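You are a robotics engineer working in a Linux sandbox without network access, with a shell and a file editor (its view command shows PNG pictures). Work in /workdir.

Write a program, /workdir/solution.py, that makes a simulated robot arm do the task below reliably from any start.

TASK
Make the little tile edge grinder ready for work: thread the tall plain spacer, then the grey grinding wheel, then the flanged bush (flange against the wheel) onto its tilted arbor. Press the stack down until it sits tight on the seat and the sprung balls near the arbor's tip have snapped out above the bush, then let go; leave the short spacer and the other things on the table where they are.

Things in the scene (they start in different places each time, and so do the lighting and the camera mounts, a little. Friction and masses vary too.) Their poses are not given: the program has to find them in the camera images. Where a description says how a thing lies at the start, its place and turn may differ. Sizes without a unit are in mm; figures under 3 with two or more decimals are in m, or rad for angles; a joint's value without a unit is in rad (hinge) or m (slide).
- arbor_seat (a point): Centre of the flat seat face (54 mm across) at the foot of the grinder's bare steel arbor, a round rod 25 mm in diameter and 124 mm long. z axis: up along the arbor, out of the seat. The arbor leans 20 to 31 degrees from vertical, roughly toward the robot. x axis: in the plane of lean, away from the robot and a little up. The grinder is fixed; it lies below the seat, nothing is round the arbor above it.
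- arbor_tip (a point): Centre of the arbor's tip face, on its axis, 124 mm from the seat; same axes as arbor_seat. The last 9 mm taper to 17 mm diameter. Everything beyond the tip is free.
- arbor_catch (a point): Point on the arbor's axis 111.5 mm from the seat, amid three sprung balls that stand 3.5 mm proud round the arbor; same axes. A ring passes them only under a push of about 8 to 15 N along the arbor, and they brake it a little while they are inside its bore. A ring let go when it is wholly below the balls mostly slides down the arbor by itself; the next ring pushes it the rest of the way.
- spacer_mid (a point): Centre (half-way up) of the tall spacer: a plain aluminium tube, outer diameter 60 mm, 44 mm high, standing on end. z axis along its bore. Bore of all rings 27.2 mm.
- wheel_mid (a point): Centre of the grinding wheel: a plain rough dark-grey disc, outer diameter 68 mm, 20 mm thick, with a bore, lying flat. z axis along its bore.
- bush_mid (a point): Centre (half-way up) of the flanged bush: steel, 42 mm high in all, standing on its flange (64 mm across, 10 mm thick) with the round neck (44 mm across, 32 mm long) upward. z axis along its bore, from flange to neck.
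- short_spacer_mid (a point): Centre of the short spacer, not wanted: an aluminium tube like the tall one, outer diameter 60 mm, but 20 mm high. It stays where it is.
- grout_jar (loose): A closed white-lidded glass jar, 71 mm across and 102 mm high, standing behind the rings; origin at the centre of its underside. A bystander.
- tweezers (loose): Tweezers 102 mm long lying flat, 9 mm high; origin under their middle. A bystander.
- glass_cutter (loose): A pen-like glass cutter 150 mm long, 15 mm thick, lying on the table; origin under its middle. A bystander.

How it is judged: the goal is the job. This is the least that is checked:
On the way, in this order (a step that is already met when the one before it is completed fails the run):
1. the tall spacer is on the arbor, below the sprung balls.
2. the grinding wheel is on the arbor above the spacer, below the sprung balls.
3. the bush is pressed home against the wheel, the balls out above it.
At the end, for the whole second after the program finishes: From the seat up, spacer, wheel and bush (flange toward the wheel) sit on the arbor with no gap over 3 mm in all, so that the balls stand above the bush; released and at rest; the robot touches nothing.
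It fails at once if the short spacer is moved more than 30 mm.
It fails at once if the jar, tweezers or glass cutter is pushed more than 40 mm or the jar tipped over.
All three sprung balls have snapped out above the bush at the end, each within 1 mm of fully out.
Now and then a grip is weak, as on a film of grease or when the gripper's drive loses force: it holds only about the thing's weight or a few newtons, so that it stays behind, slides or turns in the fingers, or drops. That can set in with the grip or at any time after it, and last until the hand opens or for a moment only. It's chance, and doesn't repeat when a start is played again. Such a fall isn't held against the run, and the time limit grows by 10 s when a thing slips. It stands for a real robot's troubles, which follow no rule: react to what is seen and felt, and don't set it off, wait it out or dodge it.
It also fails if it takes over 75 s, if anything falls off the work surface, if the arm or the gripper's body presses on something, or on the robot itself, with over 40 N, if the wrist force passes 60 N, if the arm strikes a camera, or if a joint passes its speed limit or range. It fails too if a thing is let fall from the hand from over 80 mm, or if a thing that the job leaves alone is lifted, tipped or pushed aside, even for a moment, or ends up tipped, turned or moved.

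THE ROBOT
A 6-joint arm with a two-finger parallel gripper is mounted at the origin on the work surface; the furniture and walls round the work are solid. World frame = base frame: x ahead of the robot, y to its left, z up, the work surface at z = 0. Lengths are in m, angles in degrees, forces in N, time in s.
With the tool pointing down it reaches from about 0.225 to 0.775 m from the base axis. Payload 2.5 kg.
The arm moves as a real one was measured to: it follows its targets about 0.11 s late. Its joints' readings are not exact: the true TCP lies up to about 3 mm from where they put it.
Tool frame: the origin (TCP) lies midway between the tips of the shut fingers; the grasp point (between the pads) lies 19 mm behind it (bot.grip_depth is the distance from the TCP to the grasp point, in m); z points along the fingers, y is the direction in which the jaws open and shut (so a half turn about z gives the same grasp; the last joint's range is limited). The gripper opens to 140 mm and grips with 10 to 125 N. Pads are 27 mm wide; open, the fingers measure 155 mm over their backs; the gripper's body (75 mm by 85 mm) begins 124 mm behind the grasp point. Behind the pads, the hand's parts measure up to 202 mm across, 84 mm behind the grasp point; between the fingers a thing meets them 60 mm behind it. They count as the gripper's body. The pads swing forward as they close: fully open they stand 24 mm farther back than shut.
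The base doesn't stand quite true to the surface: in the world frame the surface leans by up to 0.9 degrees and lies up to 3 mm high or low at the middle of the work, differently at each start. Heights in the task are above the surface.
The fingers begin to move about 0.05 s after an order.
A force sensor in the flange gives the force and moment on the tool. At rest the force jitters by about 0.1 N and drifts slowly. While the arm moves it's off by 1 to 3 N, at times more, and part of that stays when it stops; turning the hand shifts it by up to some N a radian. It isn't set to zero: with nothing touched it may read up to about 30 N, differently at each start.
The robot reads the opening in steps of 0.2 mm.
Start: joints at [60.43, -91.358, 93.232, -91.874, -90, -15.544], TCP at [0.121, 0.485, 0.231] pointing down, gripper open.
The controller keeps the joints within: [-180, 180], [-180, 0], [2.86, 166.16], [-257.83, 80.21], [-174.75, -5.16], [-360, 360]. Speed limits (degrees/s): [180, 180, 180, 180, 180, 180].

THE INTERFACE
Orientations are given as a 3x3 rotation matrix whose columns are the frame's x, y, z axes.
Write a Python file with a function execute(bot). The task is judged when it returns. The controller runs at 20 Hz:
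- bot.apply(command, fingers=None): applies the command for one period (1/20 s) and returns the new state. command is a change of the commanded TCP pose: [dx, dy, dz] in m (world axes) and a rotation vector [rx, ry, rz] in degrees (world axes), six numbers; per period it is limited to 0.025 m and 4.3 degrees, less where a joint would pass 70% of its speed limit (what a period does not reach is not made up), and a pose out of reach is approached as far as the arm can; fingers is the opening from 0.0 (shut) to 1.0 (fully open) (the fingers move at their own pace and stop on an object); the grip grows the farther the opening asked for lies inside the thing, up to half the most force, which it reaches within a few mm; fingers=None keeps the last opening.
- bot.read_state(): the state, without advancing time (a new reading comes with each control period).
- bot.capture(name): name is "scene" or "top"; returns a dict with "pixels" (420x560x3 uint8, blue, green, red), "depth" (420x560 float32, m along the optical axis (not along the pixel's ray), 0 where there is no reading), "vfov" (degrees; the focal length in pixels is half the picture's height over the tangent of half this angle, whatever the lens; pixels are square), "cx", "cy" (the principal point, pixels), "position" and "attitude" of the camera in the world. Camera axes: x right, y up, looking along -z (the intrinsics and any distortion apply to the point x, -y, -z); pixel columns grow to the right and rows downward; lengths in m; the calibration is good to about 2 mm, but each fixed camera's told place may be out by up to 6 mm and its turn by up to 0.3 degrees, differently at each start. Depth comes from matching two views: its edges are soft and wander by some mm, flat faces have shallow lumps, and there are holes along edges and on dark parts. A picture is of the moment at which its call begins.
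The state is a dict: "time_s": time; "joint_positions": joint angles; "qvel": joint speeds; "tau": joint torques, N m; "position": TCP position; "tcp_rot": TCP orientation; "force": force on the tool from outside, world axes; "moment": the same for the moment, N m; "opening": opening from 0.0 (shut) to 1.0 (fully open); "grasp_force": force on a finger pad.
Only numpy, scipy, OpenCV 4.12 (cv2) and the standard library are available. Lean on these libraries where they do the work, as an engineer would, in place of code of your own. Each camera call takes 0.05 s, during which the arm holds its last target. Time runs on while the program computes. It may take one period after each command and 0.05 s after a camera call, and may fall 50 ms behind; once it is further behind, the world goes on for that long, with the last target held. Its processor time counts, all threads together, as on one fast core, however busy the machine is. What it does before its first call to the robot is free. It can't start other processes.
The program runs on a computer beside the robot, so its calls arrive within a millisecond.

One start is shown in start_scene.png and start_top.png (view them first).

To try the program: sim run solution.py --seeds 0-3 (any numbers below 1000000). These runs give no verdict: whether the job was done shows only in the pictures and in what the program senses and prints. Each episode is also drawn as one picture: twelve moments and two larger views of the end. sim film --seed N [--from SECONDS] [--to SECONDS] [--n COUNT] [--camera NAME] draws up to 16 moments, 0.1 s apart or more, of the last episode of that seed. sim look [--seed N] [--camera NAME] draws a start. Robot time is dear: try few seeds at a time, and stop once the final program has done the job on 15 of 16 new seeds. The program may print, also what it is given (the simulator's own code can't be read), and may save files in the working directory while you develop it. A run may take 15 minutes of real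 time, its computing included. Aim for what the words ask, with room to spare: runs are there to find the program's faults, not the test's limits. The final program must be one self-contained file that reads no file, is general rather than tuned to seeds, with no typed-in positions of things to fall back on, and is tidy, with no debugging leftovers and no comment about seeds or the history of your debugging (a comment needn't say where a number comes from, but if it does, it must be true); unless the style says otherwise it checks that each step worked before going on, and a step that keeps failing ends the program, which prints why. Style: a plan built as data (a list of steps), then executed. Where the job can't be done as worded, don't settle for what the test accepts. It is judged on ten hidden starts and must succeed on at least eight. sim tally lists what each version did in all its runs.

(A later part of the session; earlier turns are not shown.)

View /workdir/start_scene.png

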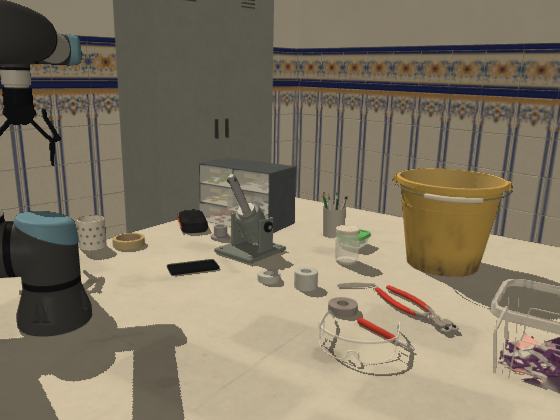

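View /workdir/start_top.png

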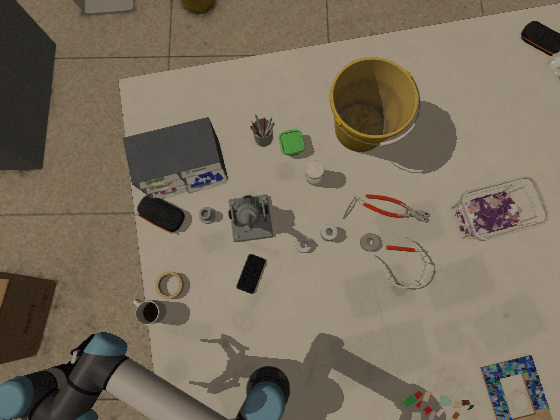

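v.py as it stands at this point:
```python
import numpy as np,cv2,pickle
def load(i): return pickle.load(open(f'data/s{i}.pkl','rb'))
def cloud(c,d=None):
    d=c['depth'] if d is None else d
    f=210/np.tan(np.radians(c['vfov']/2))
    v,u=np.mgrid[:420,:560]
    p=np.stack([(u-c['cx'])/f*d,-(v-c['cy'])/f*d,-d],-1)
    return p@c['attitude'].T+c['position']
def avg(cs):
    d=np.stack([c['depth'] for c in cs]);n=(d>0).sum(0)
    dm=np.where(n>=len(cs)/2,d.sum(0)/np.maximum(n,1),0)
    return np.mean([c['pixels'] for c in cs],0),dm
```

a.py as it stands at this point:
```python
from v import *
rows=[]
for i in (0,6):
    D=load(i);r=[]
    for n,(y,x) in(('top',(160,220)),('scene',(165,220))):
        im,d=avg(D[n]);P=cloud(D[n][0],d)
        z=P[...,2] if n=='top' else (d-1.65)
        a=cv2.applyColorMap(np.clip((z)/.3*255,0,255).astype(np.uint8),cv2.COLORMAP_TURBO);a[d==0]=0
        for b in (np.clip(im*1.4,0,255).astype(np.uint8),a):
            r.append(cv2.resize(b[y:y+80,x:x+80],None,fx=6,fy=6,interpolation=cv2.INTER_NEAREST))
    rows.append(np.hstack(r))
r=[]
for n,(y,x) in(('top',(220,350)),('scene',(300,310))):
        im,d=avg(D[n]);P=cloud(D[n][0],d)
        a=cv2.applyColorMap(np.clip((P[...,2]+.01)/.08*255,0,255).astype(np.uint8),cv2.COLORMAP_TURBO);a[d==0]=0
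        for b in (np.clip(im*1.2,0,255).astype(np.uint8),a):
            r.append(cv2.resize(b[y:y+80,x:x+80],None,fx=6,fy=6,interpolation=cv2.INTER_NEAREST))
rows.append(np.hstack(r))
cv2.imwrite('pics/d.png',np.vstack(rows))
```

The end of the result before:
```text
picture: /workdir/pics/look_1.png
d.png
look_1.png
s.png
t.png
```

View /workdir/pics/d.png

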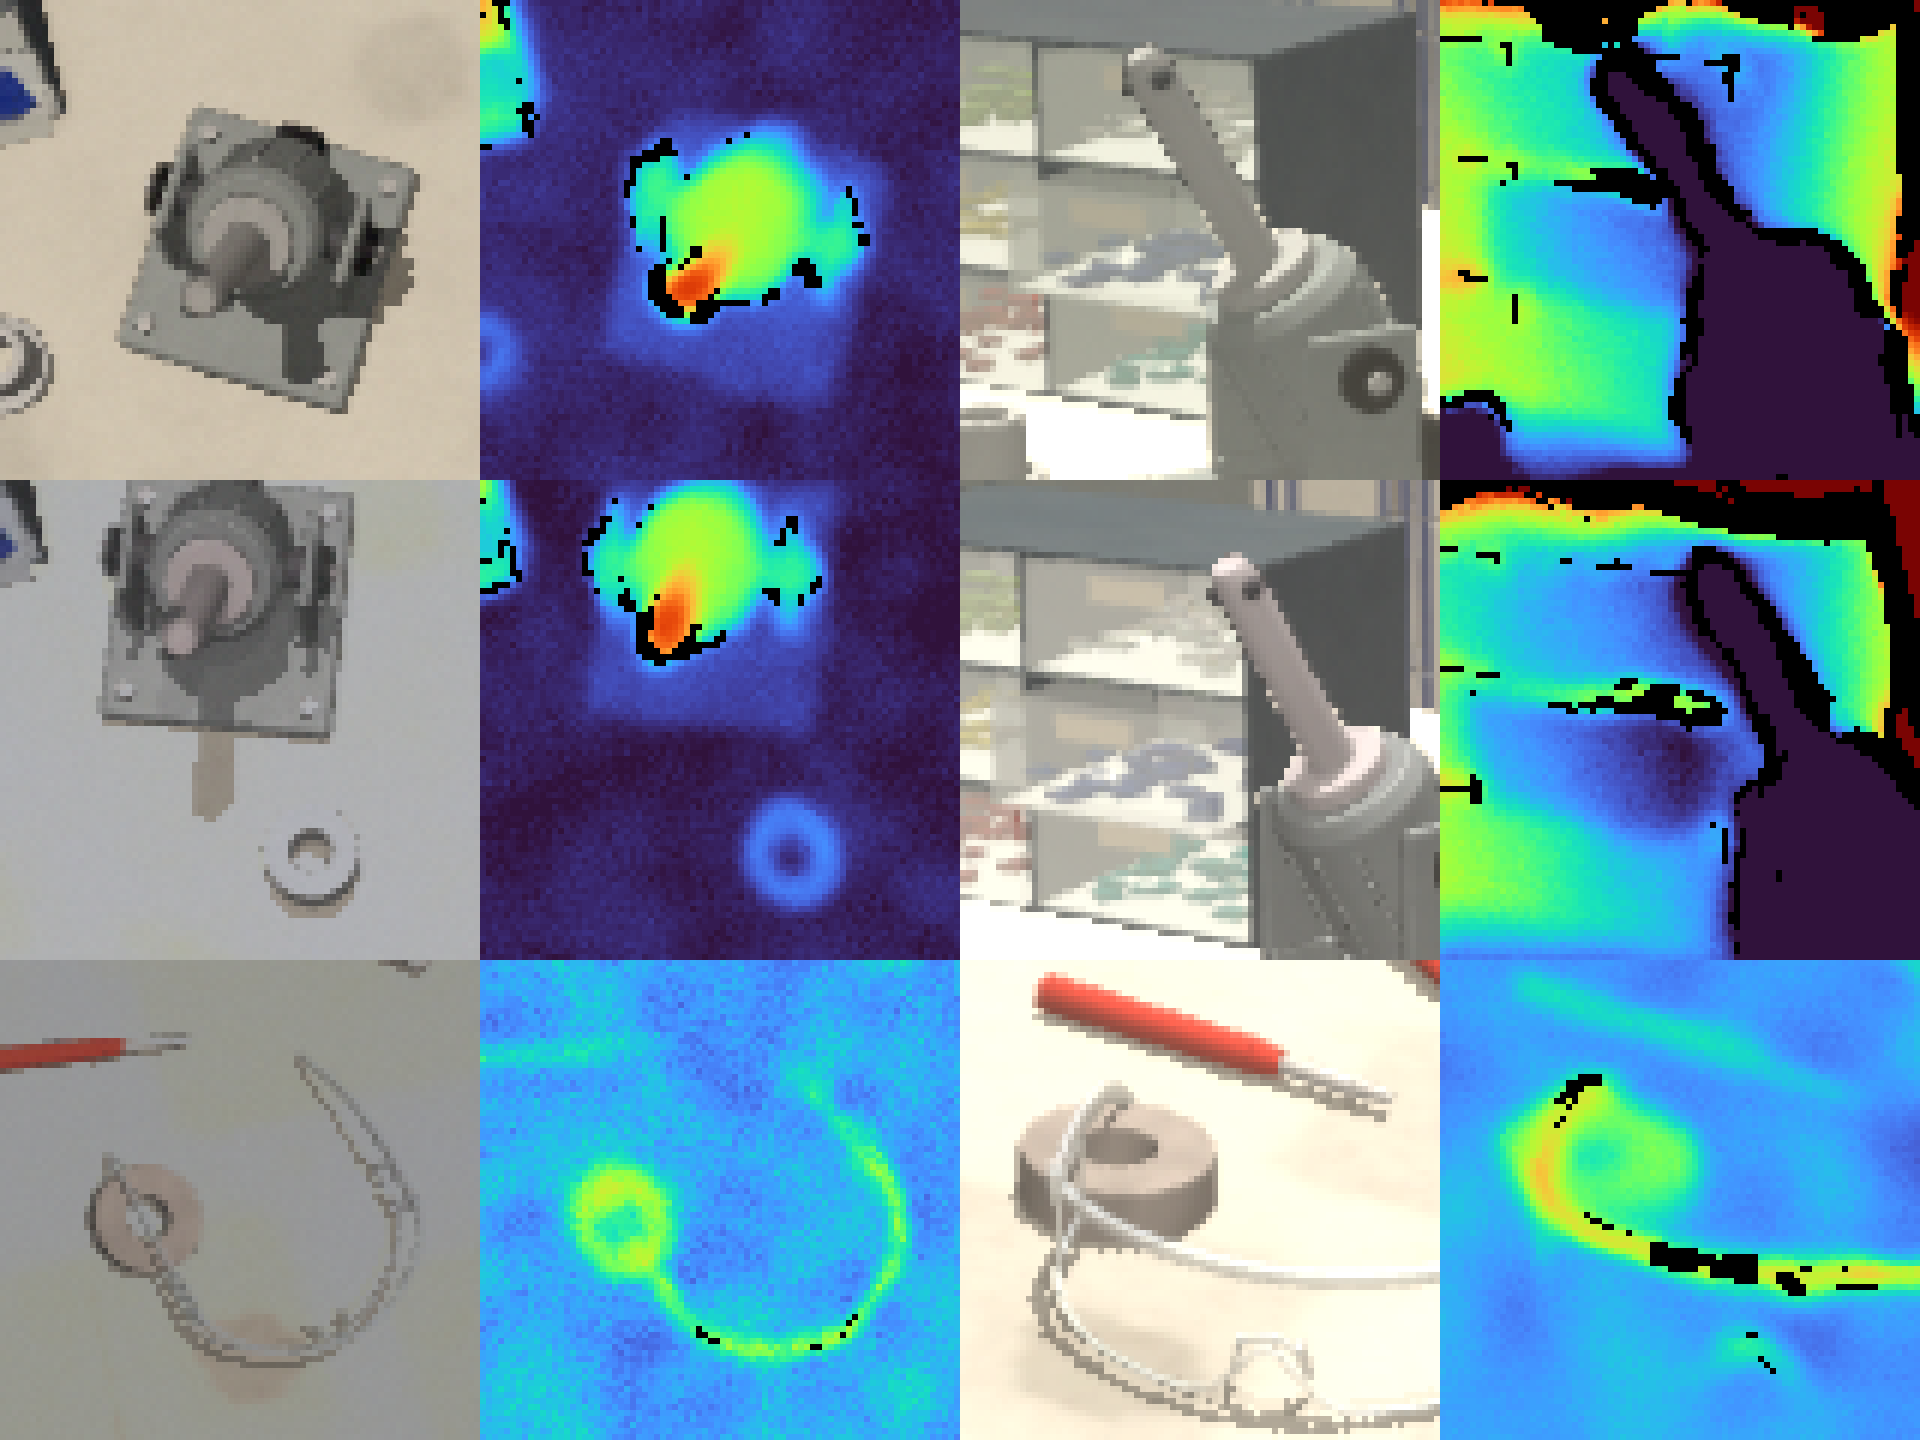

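```bash
cd /workdir; cat > a.py <<'E'
from v import *
from scipy import ndimage as ni
rows=[]
for i in range(8):
    D=load(i);Ps={}
    for n in('top','scene'):
        im,d=avg(D[n]);P=cloud(D[n][0],d)
        r=np.hypot(P[...,0],P[...,1])
        m=(d>0)&(abs(P[...,2])<.03)&(r<.85)&(r>.2)&(P[...,0]>.1)
        Q=P[m];A=np.c_[Q[:,:2],np.ones(len(Q))];k=np.ones(len(Q),bool)
        for t in(.01,.006,.004,.004):
            c=np.linalg.lstsq(A[k],Q[k,2],rcond=None)[0];e=Q[:,2]-A@c;k=abs(e)<t
        P1=cloud(D[n][0])[m];e1=(P1[:,2]-np.c_[P1[:,:2],np.ones(len(Q))]@c)[k]
        print(i,n,np.round(np.degrees(c[:2]),2),'z@mid %.1f'%(c@[.5,-.05,1]*1e3),'sd %.1f %.1f'%(e[k].std()*1e3,1.48*np.median(abs(e1))*1e3))
        P[...,2]-=P[...,0]*c[0]+P[...,1]*c[1]+c[2]
        Ps[n]=P[d>0]
    Q=Ps['top'];m=(Q[:,0]>.4)&(Q[:,0]<.72)&(abs(Q[:,1])<.15)&(Q[:,2]>.22)
    c=Q[m].mean(0);print('   ',c.round(3),Q[m,2].max())
    if i<4:
      img=np.zeros((900,480,3),np.uint8)
      for n,col in(('top',(0,255,0)),('scene',(0,128,255))):
        Q=Ps[n]-[c[0],c[1],0];Q=Q[(abs(Q[:,0]-.03)<.1)&(abs(Q[:,1])<.1)&(Q[:,2]>.09)]
        for q in Q:
            if abs(q[1])<.03: cv2.circle(img,(int(180+q[0]*2000),int(620-q[2]*2000)),1,col,-1)
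            cv2.circle(img,(int(240+q[1]*2000),int(1070-q[2]*2000)),1,col,-1)
      rows.append(img)
cv2.imwrite('pics/d.png',np.hstack(rows))
E
python3 a.py
```

View /workdir/pics/d.png

View /workdir/pics/look_1.png

```text
0 top [-0.02  0.5 ] z@mid 7.8 sd 2.0 3.7
0 scene [-0.16  0.78] z@mid 7.8 sd 1.7 2.2
    [0.602 0.031 0.235] 0.24824468399409985
1 top [-0.77  0.17] z@mid 0.4 sd 2.0 3.6
1 scene [-0.53  0.22] z@mid 1.0 sd 1.8 2.4
    [0.566 0.13  0.238] 0.25480569170464296
2 top [0.31 0.74] z@mid 4.6 sd 2.0 3.7
2 scene [0.42 0.93] z@mid 2.7 sd 1.8 2.4
    [ 0.668 -0.024  0.237] 0.24814962123669113
3 top [0.85 0.03] z@mid -2.4 sd 2.0 3.7
3 scene [1.08 0.13] z@mid -2.9 sd 1.8 2.3
    [0.649 0.032 0.241] 0.2588854898307283
4 top [-0.66 -0.13] z@mid -1.3 sd 2.0 3.6
4 scene [-0.55 -0.16] z@mid 4.8 sd 1.7 2.2
    [ 0.643 -0.028  0.237] 0.2471883139019939
5 top [-0.1  0.7] z@mid -6.7 sd 2.0 3.7
5 scene [0.13 0.75] z@mid -3.7 sd 1.7 2.3
    [0.593 0.012 0.242] 0.2579235165935342
6 top [-0.53  0.  ] z@mid 7.0 sd 2.0 3.7
6 scene [-0.47  0.21] z@mid 7.2 sd 1.7 2.4
    [0.662 0.029 0.234] 0.24631151574539098
7 top [0.74 0.75] z@mid 4.9 sd 2.0 3.6
7 scene [0.44 0.87] z@mid 1.9 sd 1.7 2.2
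    [0.616 0.026 0.238] 0.2534048048288031
```

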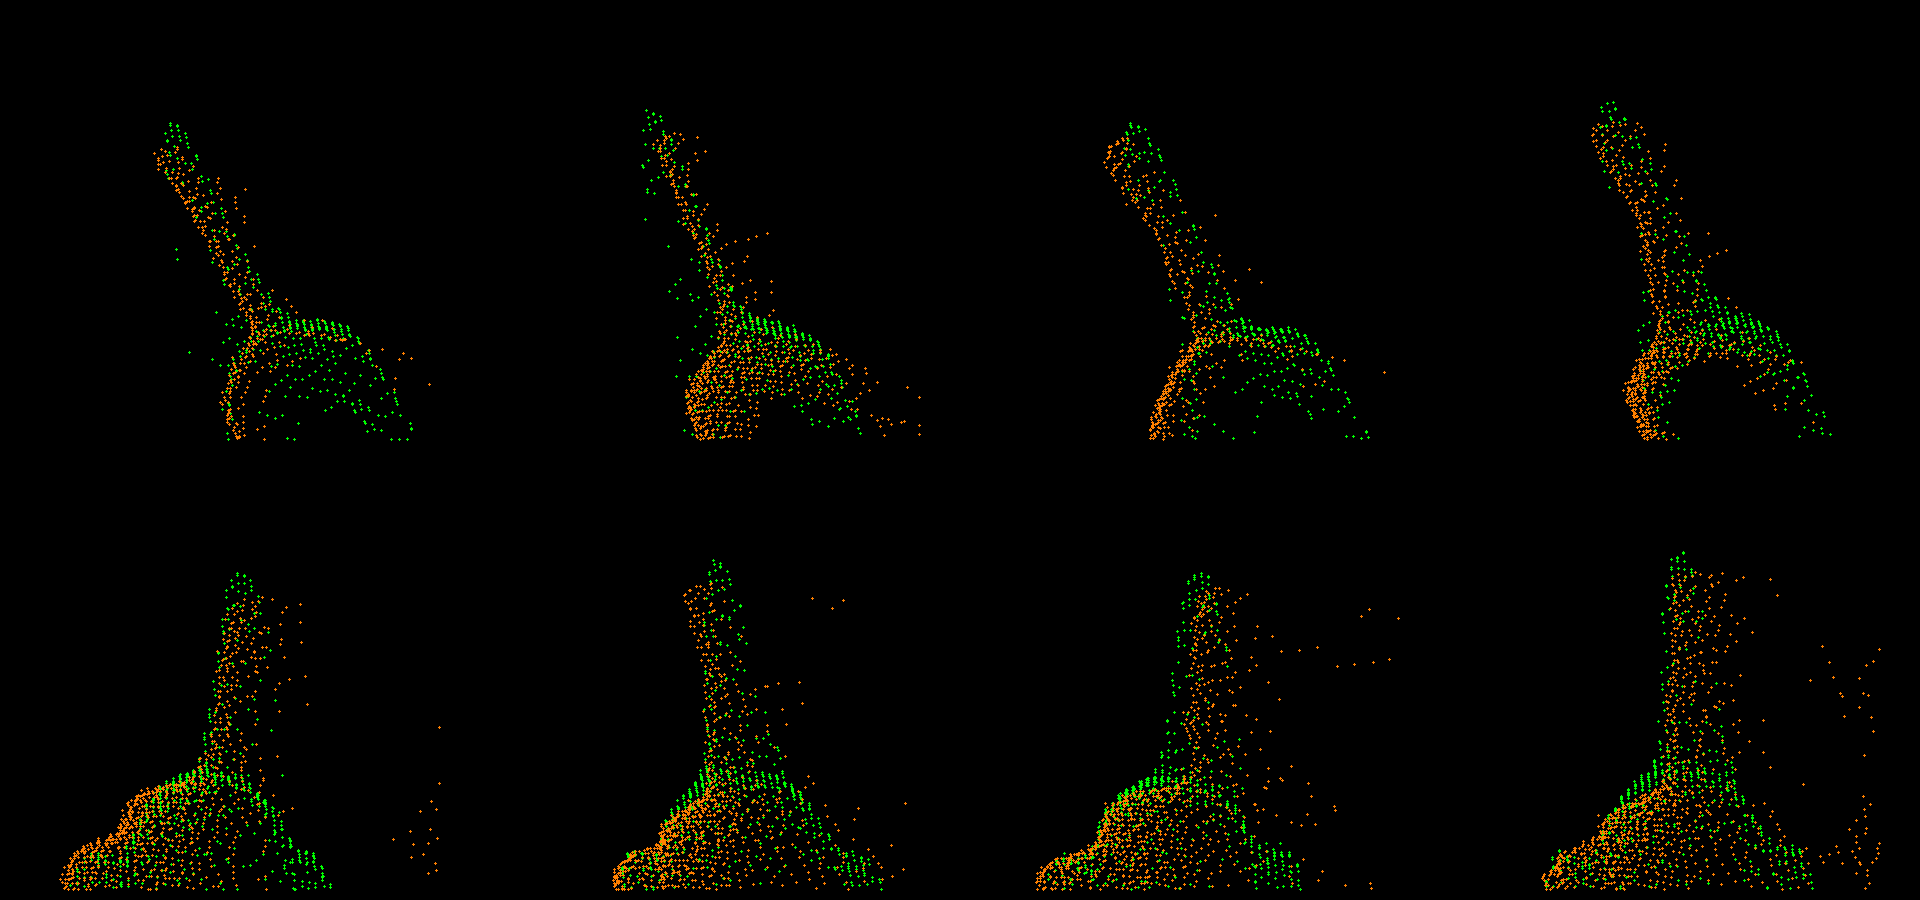

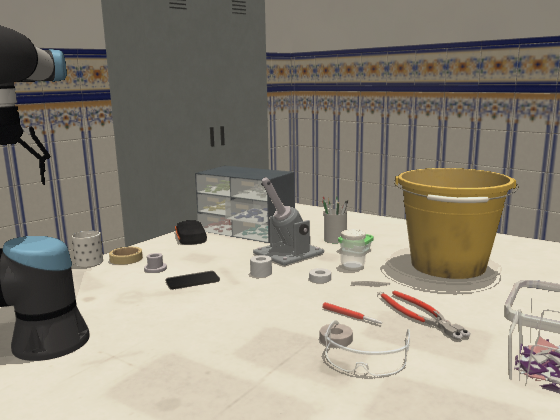

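```bash
cd /workdir; cat > p_vision.py <<'E'
from dataclasses import dataclass

import cv2
import numpy as np
from scipy import ndimage, optimize
from scipy.spatial.transform import Rotation

MM = 1e-3
PERIOD = 0.05
UP = np.array([0.0, 0.0, 1.0])
REACH = (0.22, 0.80)

ARBOR_LENGTH = 124 * MM
ARBOR_RADIUS = 12.5 * MM
TIP_RADIUS = 8.5 * MM
TAPER_LENGTH = 9 * MM
SEAT_RADIUS = 27 * MM
BORE_RADIUS = 13.6 * MM


@dataclass(frozen=True)
class Ring:
    name: str
    tiers: tuple  # (outer radius, height of the upper face), from the bottom up

    @property
    def radius(self):
        return self.tiers[0][0]

    @property
    def width(self):
        """Diameter of the uppermost tier, by which the ring is held."""
        return 2 * self.tiers[-1][0]

    @property
    def height(self):
        return self.tiers[-1][1]


SPACER = Ring("tall spacer", ((30 * MM, 44 * MM),))
WHEEL = Ring("grinding wheel", ((34 * MM, 20 * MM),))
BUSH = Ring("flanged bush", ((32 * MM, 10 * MM), (22 * MM, 42 * MM)))
SHORT_SPACER = Ring("short spacer", ((30 * MM, 20 * MM),))
RINGS = (SPACER, WHEEL, BUSH, SHORT_SPACER)


class StepFailed(Exception):
    """A step did not have the effect it should have."""


def unit(v):
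    return v / np.linalg.norm(v, axis=-1, keepdims=True)


def across(v, axis):
    """The part of v (one vector or many) at right angles to a unit axis."""
    return v - (v @ axis)[..., None] * axis


def leaning(lean, azimuth):
    lean, azimuth = np.radians([lean, azimuth])
    return np.array([np.sin(lean) * np.cos(azimuth), np.sin(lean) * np.sin(azimuth), np.cos(lean)])


def circle(centre, axis, radius, count):
    """Points and tangents of a circle."""
    a = unit(np.cross(axis, [1.0, 0.0, 0.0]))
    angle = np.linspace(0, 2 * np.pi, count, endpoint=False)[:, None]
    radial = np.cos(angle) * a + np.sin(angle) * np.cross(axis, a)
    return centre + radius * radial, np.cross(axis, radial)


# ---------------------------------------------------------------- seeing


class View:
    """Several pictures from one camera, averaged, with their point cloud."""

    def __init__(self, shots, shift=0.0):
        first = shots[0]
        self.position = first["position"] + shift
        self.attitude = first["attitude"]
        self.principal = np.array([first["cx"], first["cy"]])
        rows, cols = first["depth"].shape
        self.focal = rows / 2 / np.tan(np.radians(first["vfov"] / 2))
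        self.pixels = sum(s["pixels"].astype(np.float32) for s in shots) / len(shots)
        readings = sum((s["depth"] > 0).astype(np.float32) for s in shots)
        self.valid = readings >= len(shots) / 2
        self.depth = sum(s["depth"] for s in shots) / np.maximum(readings, 1)
        v, u = np.mgrid[:rows, :cols]
        self.points = self.position + self.ray(np.stack([u, v], -1)) * self.depth[..., None]
        smooth = cv2.GaussianBlur(np.log(self.pixels + 20), (0, 0), 0.6)
        self.gradient = [cv2.Sobel(smooth, cv2.CV_32F, dx, 1 - dx, scale=1 / 8) for dx in (1, 0)]

    def ray(self, pixel):
        x, y = np.moveaxis((pixel - self.principal) / self.focal, -1, 0)
        return np.stack([x, -y, -np.ones_like(x)], -1) @ self.attitude.T

    def project(self, points):
        local = (points - self.position) @ self.attitude
        return self.principal + self.focal * local[..., :2] * [1, -1] / -local[..., 2:]

    def range_of(self, points):
        return (self.position - points) @ self.attitude[:, 2]

    @staticmethod
    def sample(image, pixels):
        grid = pixels.reshape(-1, pixels.shape[-2], 2).astype(np.float32)
        return cv2.remap(image, grid, None, cv2.INTER_LINEAR)

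    def edge_score(self, outline, shifts):
        """How well an outline lies on colour edges (0 to 1), for each shift in pixels."""
        points, tangents = outline
        pixels = self.project(points)
        along = unit(self.project(points + MM * tangents) - pixels).astype(np.float32)
        gx, gy = (self.sample(g, pixels + np.reshape(shifts, (-1, 1, 2))) for g in self.gradient)
        step = gx * along[:, 1:] - gy * along[:, :1]
        strength = np.sqrt(np.einsum("ijk,ijk->ij", step, step))
        return (strength / (strength + 0.08)).mean(1)


def pixel_shifts(extent, pitch):
    steps = np.arange(-extent, extent + pitch / 2, pitch)
    return np.stack(np.meshgrid(steps, steps), -1).reshape(-1, 2)


def in_reach(points):
    distance = np.hypot(points[..., 0], points[..., 1])
    return (distance > REACH[0]) & (distance < REACH[1]) & (points[..., 0] > 0)


def fit_table(view):
    """The surface as (a, b, c) in z = a x + b y + c."""
    points = view.points[view.valid & in_reach(view.points) & (abs(view.points[..., 2]) < 30 * MM)][::3]
    terms = np.c_[points[:, :2], np.ones(len(points))]
    inliers = np.ones(len(points), bool)
    for tolerance in (10 * MM, 6 * MM, 4 * MM, 4 * MM):
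        table = np.linalg.lstsq(terms[inliers], points[inliers, 2], rcond=None)[0]
        inliers = abs(points[:, 2] - terms @ table) < tolerance
    return table


def height_over(table, points):
    return points[..., 2] - points[..., :2] @ table[:2] - table[2]


def on_table(table, point):
    return np.array([point[0], point[1], point[:2] @ table[:2] + table[2]])


def find_rod(top, side, table):
    """Rough tip and axis of the arbor: the free-standing thin rod that leans toward the robot."""
    height = np.where(top.valid & in_reach(top.points), height_over(table, top.points), 0).astype(np.float32)
    peaks = (height == cv2.dilate(height, np.ones((15, 15)))) & (height > ARBOR_LENGTH)
    cloud = np.vstack([view.points[view.valid & in_reach(view.points)] for view in (top, side)])
    cloud = cloud[cloud[:, 2] > 40 * MM]
    rods = []
    for peak in top.points[peaks]:
        near = cloud[abs(cloud[:, 0] - peak[0]) < 70 * MM]
        near = near[(abs(near[:, 1] - peak[1]) < 70 * MM) & (abs(near[:, 2] - peak[2]) < 80 * MM)]
        if len(near) < 60:
            continue
        middle = near.mean(0)
        axis = unit(np.r_[np.polyfit(near[:, 2], near[:, :2], 1)[0], 1])
        thinness = np.mean(np.linalg.norm(across(near - middle, axis), axis=1) < 1.6 * ARBOR_RADIUS)
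        lean = np.degrees(np.arccos(axis[2]))
        if 10 < lean < 42 and axis[:2] @ middle[:2] < 0 and thinness > 0.7 and near[:, 2].std() > 15 * MM:
            rods.append((thinness, middle + axis * (peak[2] - middle[2]) / axis[2], axis))
    if not rods:
        raise StepFailed("the arbor is not to be seen")
    return max(rods, key=lambda rod: rod[0])[1:]


def arbor_outline(view, tip, axis):
    """The arbor's flanks, tip face and seat rim, as far as the camera sees them."""
    sight = unit(view.position - tip)
    flank = unit(np.cross(axis, sight))
    seat = tip - ARBOR_LENGTH * axis
    count = int(np.clip(40 * np.linalg.norm(np.cross(axis, sight)), 6, 40))
    line = tip - np.linspace(20 * MM, ARBOR_LENGTH - 4 * MM, count)[:, None] * axis
    rim, rim_tangents = circle(seat, axis, SEAT_RADIUS, 40)
    seen = (abs((rim - seat) @ flank) > ARBOR_RADIUS + 2 * MM) | ((rim - seat) @ sight > 0)
    parts = [(line + sign * ARBOR_RADIUS * flank, np.tile(axis, (count, 1))) for sign in (-1, 1)]
    parts += [circle(tip, axis, TIP_RADIUS, 16), (rim[seen], rim_tangents[seen])]
    return [np.vstack(column) for column in zip(*parts)]


def fit_arbor(views, tip, axis):
    """Fits the outline to the colour edges: one axis, and the tip where each camera puts it."""
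    shifts = pixel_shifts(4.8, 0.8)
    rough_azimuth = np.degrees(np.arctan2(axis[1], axis[0]))
    trials = []
    for lean in np.arange(19.5, 32, 1.5):
        for azimuth in rough_azimuth + np.arange(-20, 21, 4):
            scores = [view.edge_score(arbor_outline(view, tip, leaning(lean, azimuth)), shifts) for view in views]
            trials.append((sum(s.max() for s in scores), np.hstack([lean, azimuth] + [shifts[s.argmax()] for s in scores])))
    start = max(trials, key=lambda trial: trial[0])[1]

    def misfit(x):
        return -sum(view.edge_score(arbor_outline(view, tip, leaning(*x[:2])), shift)[0]
                    for view, shift in zip(views, x[2:].reshape(-1, 2)))

    simplex = np.vstack([start, start + np.diag([1, 2, 0.5, 0.5, 0.5, 0.5])])
    best = optimize.minimize(misfit, start, method="Nelder-Mead", options={"initial_simplex": simplex, "maxfev": 150}).x
    tips = [view.position + view.ray(view.project(tip) + shift) * view.range_of(tip)
            for view, shift in zip(views, best[2:].reshape(-1, 2))]
    return tips, leaning(*best[:2])


class HeightMap:
    """Heights over the table on a square grid, from the top camera."""

    CELL = 2 * MM
    CORNER = np.array([0.0, -0.9])
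    SHAPE = (450, 900)

    def __init__(self, view, table):
        points = view.points[view.valid]
        cells = np.round((points[:, :2] - self.CORNER) / self.CELL).astype(int)
        inside = np.all((cells >= 0) & (cells < self.SHAPE), axis=1)
        index = np.ravel_multi_index(cells[inside].T, self.SHAPE)
        total, count = (cv2.GaussianBlur(np.bincount(index, w, np.prod(self.SHAPE)).reshape(self.SHAPE).astype(np.float32), (0, 0), 1)
                        for w in (height_over(table, points[inside]), None))
        self.known = count > 0.02
        self.heights = np.where(self.known, total / np.maximum(count, 0.02), 0).astype(np.float32)
        self.places = np.stack(np.indices(self.SHAPE), -1) * self.CELL + self.CORNER

    def matches(self, ring):
        """Places that are shaped like the ring standing upright, as (misfit, xy), best first."""
        radius = np.hypot(*np.mgrid[-22:23, -22:23]) * self.CELL
        model = np.zeros(radius.shape, np.float32)
        for outer, height in ring.tiers:
            model[(radius < outer) & (radius > BORE_RADIUS)] = height
        window = (radius < 43 * MM).astype(np.float32)
        model = cv2.GaussianBlur(model, (0, 0), 2.6) * window
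        heights = np.clip(self.heights, -0.1, 0.1)
        squares = cv2.filter2D(heights ** 2, -1, window) - 2 * cv2.filter2D(heights, -1, model) + np.sum(model ** 2)
        misfit = np.sqrt(np.maximum(squares, 0) / np.sum(model ** 2))
        best = (misfit == cv2.erode(misfit, np.ones((21, 21)))) & (misfit < 0.6) & in_reach(self.places)
        return sorted(zip(misfit[best], self.places[best]), key=lambda match: match[0])


def fit_ring(view, ring, foot, extent=2.0):
    """Fits the rims of an upright ring to the colour edges; returns the score and its foot."""
    rims = [circle(foot + height * UP, UP, radius, 48) for radius, height in ring.tiers]
    face = foot + ring.height * UP
    outline = [np.vstack(column) for column in zip(*rims, circle(face, UP, BORE_RADIUS, 24))]
    shifts = pixel_shifts(extent, extent / 12)
    scores = view.edge_score(outline, shifts)
    ray = view.ray(view.project(face) + shifts[scores.argmax()])
    return scores.max(), view.position + ray * view.range_of(face) - ring.height * UP


def brightness(view, ring, foot):
    face = circle(foot + ring.height * UP, UP, (BORE_RADIUS + ring.width / 2) / 2, 24)[0]
    return np.median(view.sample(view.pixels, view.project(face)).mean(-1))
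E
cat > a.py <<'E'
from v import load
from p_vision import *
import time,sys
cv2.setNumThreads(1)
def crop(view,c,outs,w=26,k=6):
    u,v=np.round(view.project(c)).astype(int)
    im=cv2.resize(np.clip(view.pixels[v-w:v+w,u-w:u+w]*1.3,0,255).astype(np.uint8),None,fx=k,fy=k,interpolation=cv2.INTER_CUBIC)
    for p in view.project(outs): cv2.circle(im,tuple(np.round((p-[u-w,v-w]+.5)*k-.5).astype(int)),1,(0,0,255),-1)
    return im
ims=[]
for i in range(8):
    D=load(i);t=time.process_time();top,side=View(D['top']),View(D['scene']);tb=fit_table(top);t1=time.process_time()
    tip,ax=find_rod(top,side,tb);t2=time.process_time();tips,a=fit_arbor((top,side),tip,ax);t3=time.process_time()
    ang=lambda a:np.round([np.degrees(np.arccos(a[2])),np.degrees(np.arctan2(a[1],a[0]))%360],1)
    print(i,tip.round(3),ang(ax),ang(a),[((x-tip)*1e3).round(1) for x in tips],'seat h',height_over(fit_table(side),tips[1]-a*.124).round(4))
    ims.append(np.vstack([crop(v,x-a*.06,arbor_outline(v,x,a)[0],w,k) for v,x,w,k in zip((top,side),tips,(16,28),(14,8))]))
    hm=HeightMap(top,tb)
    for r in RINGS:
        s=''
        for m,xy in hm.matches(r)[:3]:
            f=on_table(tb,xy);sc,f2=fit_ring(top,r,f);sc2,f3=fit_ring(side,r,f2,5)
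            s+=' | %.2f %s e%.2f %.2f d%s b%d'%(m,xy.round(2),sc,sc2,((f2-f)[:2]*1e3).round(0),brightness(top,r,f2))
        print('   ',r.name[:6],s)
    print('   t',np.diff([t,t1,t2,t3,time.process_time()]).round(2))
cv2.imwrite('pics/d.png',np.vstack([np.hstack(ims[:4]),np.hstack(ims[4:])]))
E
OMP_NUM_THREADS=1 python3 a.py
```

View /workdir/pics/d.png

```text
0 [0.593 0.036 0.257] [ 27.3 164.8] [ 29.9 172.6] [array([3.2, 1.7, 0.6]), array([ 1.4, -2. , -2. ])] seat h 0.139
    tall s  | 0.22 [ 0.47 -0.17] e0.57 0.57 d[-2.  2.] b149 | 0.41 [0.6  0.18] e0.60 0.55 d[-5. -4.] b111 | 0.54 [ 0.6  -0.25] e0.59 0.37 d[-5.  2.] b90
    grindi  | 0.29 [ 0.49 -0.08] e0.45 0.52 d[-2. -1.] b151 | 0.33 [ 0.6  -0.25] e0.73 0.73 d[-6.  1.] b91 | 0.47 [ 0.04 -0.78] e0.72 0.00 d[1. 5.] b64
    flange  | 0.23 [0.6  0.18] e0.61 0.59 d[-7. -7.] b72 | 0.43 [ 0.49 -0.08] e0.49 0.52 d[-3. -3.] b149 | 0.50 [ 0.6  -0.25] e0.52 0.58 d[-1. -4.] b90
    short   | 0.25 [ 0.49 -0.08] e0.51 0.53 d[-0.  1.] b151 | 0.49 [ 0.6  -0.25] e0.58 0.69 d[-2. -1.] b90 | 0.56 [ 0.04 -0.78] e0.70 0.00 d[3. 4.] b68
   t [0.07 0.01 0.25 0.23]
1 [0.563 0.125 0.255] [ 23.  196.1] [ 21.2 192.9] [array([-7.7,  2.7, -1.2]), array([ 1.4, -1.3,  0.1])] seat h 0.139
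    tall s  | 0.27 [ 0.64 -0.12] e0.56 0.61 d[-0. -1.] b126 | 0.45 [0.49 0.32] e0.63 0.67 d[ 1. -6.] b82 | 0.55 [ 0.47 -0.1 ] e0.60 0.40 d[-4.  1.] b87
    grindi  | 0.26 [ 0.47 -0.1 ] e0.74 0.74 d[-1.  1.] b87 | 0.39 [ 0.46 -0.26] e0.49 0.55 d[-2.  4.] b128 | 0.48 [ 0.03 -0.78] e0.72 0.00 d[6. 4.] b61
    flange  | 0.24 [0.49 0.32] e0.68 0.61 d[-5. -6.] b58 | 0.41 [ 0.46 -0.26] e0.48 0.44 d[-4.  7.] b126 | 0.42 [ 0.47 -0.1 ] e0.50 0.58 d[ 6. -3.] b87
    short   | 0.28 [ 0.46 -0.26] e0.48 0.62 d[ 1. -1.] b129 | 0.30 [ 0.47 -0.1 ] e0.59 0.70 d[ 3. -1.] b86 | 0.55 [0.38 0.07] e0.41 0.52 d[-3. -1.] b12
   t [0.05 0.01 0.23 0.21]
2 [ 0.655 -0.018  0.254] [ 28.3 176.2] [ 25.7 169.2] [array([ 3.7, -3.3,  0.6]), array([-2.8,  2.6, -0.1])] seat h 0.1379
    tall s  | 0.32 [ 0.47 -0.13] e0.61 0.64 d[-1. -1.] b135 | 0.40 [0.6  0.25] e0.54 0.59 d[ 0. -8.] b118 | 0.48 [ 0.4  -0.37] e0.50 0.22 d[1. 7.] b102
    grindi  | 0.21 [ 0.4  -0.37] e0.59 0.73 d[0. 6.] b102 | 0.33 [ 0.65 -0.2 ] e0.58 0.67 d[-4. -2.] b131 | 0.49 [ 0.04 -0.79] e0.73 0.00 d[0. 7.] b66
    flange  | 0.29 [0.6  0.25] e0.64 0.59 d[-3. -7.] b103 | 0.40 [ 0.65 -0.2 ] e0.53 0.63 d[-8. -7.] b128 | 0.47 [ 0.4  -0.37] e0.45 0.31 d[ 3. -7.] b98
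    short   | 0.26 [ 0.65 -0.2 ] e0.56 0.73 d[ 1. -0.] b131 | 0.46 [ 0.4  -0.37] e0.49 0.66 d[3. 2.] b102 | 0.53 [0.37 0.08] e0.52 0.56 d[-7. -3.] b14
   t [0.03 0.01 0.24 0.22]
3 [0.642 0.039 0.259] [ 21.8 178.5] [ 22.2 183.7] [array([-0.3, -7.7, -0.1]), array([-0.6, -1.1, -5.1])] seat h 0.1375
    tall s  | 0.39 [ 0.64 -0.26] e0.53 0.66 d[-6.  1.] b142 | 0.39 [ 0.45 -0.06] e0.47 0.56 d[3. 1.] b123 | 0.52 [ 0.4  -0.26] e0.47 0.20 d[-5.  6.] b148
    grindi  | 0.25 [0.56 0.2 ] e0.70 0.75 d[-3. -2.] b99 | 0.30 [ 0.4  -0.26] e0.43 0.60 d[-1. -1.] b149 | 0.43 [ 0.45 -0.06] e0.47 0.57 d[-2. -4.] b124
    flange  | 0.26 [ 0.45 -0.06] e0.44 0.68 d[-4. -5.] b107 | 0.36 [ 0.4  -0.26] e0.47 0.45 d[2. 1.] b148 | 0.48 [0.56 0.2 ] e0.53 0.68 d[1. 5.] b97
    short   | 0.32 [ 0.4  -0.26] e0.48 0.67 d[-4.  3.] b149 | 0.36 [0.56 0.2 ] e0.59 0.74 d[0. 3.] b98 | 0.51 [ 0.45 -0.06] e0.48 0.53 d[ 7. -1.] b124
   t [0.02 0.01 0.25 0.21]
4 [ 0.643 -0.023  0.244] [ 24.3 164.7] [ 25.4 168.7] [array([-9.2,  8.7, -1.8]), array([-0.9,  3.5,  6.5])] seat h 0.136
    tall s  | 0.21 [ 0.55 -0.26] e0.50 0.55 d[-3.  0.] b144 | 0.45 [0.46 0.25] e0.57 0.62 d[-2. -5.] b113 | 0.56 [ 0.51 -0.13] e0.53 0.47 d[1. 1.] b115
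    grindi  | 0.25 [ 0.51 -0.13] e0.63 0.72 d[-3.  3.] b114 | 0.37 [ 0.42 -0.08] e0.33 0.62 d[ 0. -4.] b144 | 0.49 [ 0.03 -0.78] e0.73 0.00 d[1. 1.] b60
    flange  | 0.24 [0.46 0.25] e0.63 0.62 d[-7. -7.] b84 | 0.37 [ 0.42 -0.08] e0.36 0.44 d[-4. -7.] b144 | 0.53 [ 0.51 -0.13] e0.46 0.56 d[-6.  3.] b113
    short   | 0.23 [ 0.42 -0.08] e0.36 0.61 d[ 5. -4.] b144 | 0.42 [ 0.51 -0.13] e0.51 0.70 d[ 4. -0.] b115 | 0.54 [0.36 0.08] e0.50 0.46 d[-5.  1.] b16
   t [0.02 0.01 0.23 0.21]
5 [0.589 0.019 0.252] [ 24.4 175.8] [ 19.3 172.3] [array([-0.5, -4.7, -0.1]), array([ 2.3, -1.1,  3.4])] seat h 0.1409
    tall s  | 0.35 [0.58 0.23] e0.54 0.72 d[-2. -6.] b141 | 0.42 [ 0.47 -0.27] e0.54 0.51 d[-7.  8.] b123 | 0.50 [ 0.47 -0.16] e0.46 0.49 d[1. 7.] b141
    grindi  | 0.23 [ 0.48 -0.16] e0.45 0.66 d[-2.  3.] b142 | 0.29 [ 0.67 -0.21] e0.67 0.78 d[-4.  3.] b105 | 0.45 [0.37 0.07] e0.54 0.51 d[-7.  3.] b16
    flange  | 0.25 [ 0.47 -0.27] e0.63 0.69 d[-2.  8.] b70 | 0.37 [ 0.67 -0.21] e0.52 0.63 d[ 6. -3.] b103 | 0.39 [ 0.47 -0.16] e0.49 0.46 d[0. 7.] b142
    short   | 0.27 [ 0.67 -0.21] e0.62 0.76 d[-0. -1.] b104 | 0.35 [ 0.47 -0.16] e0.46 0.68 d[3. 6.] b141 | 0.56 [0.36 0.07] e0.52 0.54 d[-2.  4.] b16
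   t [0.03 0.01 0.24 0.21]
6 [0.654 0.038 0.252] [ 29.5 176.4] [ 29.2 176.9] [array([-4. , -7.3, -0.7]), array([-2. ,  1.7, -0.4])] seat h 0.1375
    tall s  | 0.30 [ 0.57 -0.04] e0.45 0.72 d[-7. -7.] b101 | 0.45 [ 0.42 -0.42] e0.49 0.48 d[-0.  1.] b111 | 0.52 [0.38 0.22] e0.50 0.59 d[-2. -4.] b111
    grindi  | 0.30 [ 0.65 -0.18] e0.38 0.58 d[-1. -1.] b127 | 0.41 [ 0.42 -0.42] e0.50 0.66 d[ 0. -6.] b110 | 0.48 [0.43 0.05] e0.44 0.47 d[ 2. -7.] b40
    flange  | 0.27 [0.38 0.22] e0.54 0.61 d[-7. -8.] b89 | 0.38 [ 0.65 -0.18] e0.43 0.42 d[-7.  1.] b126 | 0.54 [ 0.42 -0.42] e0.45 0.48 d[-5.  7.] b106
    short   | 0.23 [ 0.65 -0.18] e0.42 0.58 d[-8.  7.] b100 | 0.54 [0.44 0.05] e0.39 0.50 d[ 4. -6.] b40 | 0.58 [0.37 0.07] e0.41 0.52 d[-6.  5.] b38
   t [0.02 0.01 0.24 0.21]
7 [0.606 0.028 0.261] [ 26.2 170.6] [ 23.6 171.2] [array([0.4, 0.5, 0.1]), array([-0. , -1.5, -5. ])] seat h 0.138
    tall s  | 0.26 [ 0.42 -0.18] e0.54 0.61 d[-2.  2.] b128 | 0.44 [0.6  0.19] e0.63 0.60 d[-2. -5.] b91 | 0.55 [ 0.63 -0.16] e0.59 0.58 d[-4.  0.] b97
    grindi  | 0.29 [ 0.63 -0.16] e0.65 0.74 d[-5.  1.] b97 | 0.36 [ 0.48 -0.3 ] e0.49 0.56 d[-3.  0.] b129 | 0.48 [ 0.04 -0.79] e0.73 0.00 d[7. 7.] b51
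    flange  | 0.32 [0.6  0.19] e0.67 0.66 d[-7. -7.] b52 | 0.39 [ 0.48 -0.3 ] e0.47 0.34 d[-4.  5.] b129 | 0.53 [ 0.63 -0.16] e0.48 0.58 d[ 2. -1.] b97
    short   | 0.23 [ 0.48 -0.3 ] e0.49 0.60 d[-2. -2.] b129 | 0.46 [ 0.63 -0.16] e0.57 0.71 d[-0. -3.] b98 | 0.55 [0.44 0.05] e0.52 0.55 d[-2. -6.] b12
   t [0.03 0.01 0.25 0.22]
```

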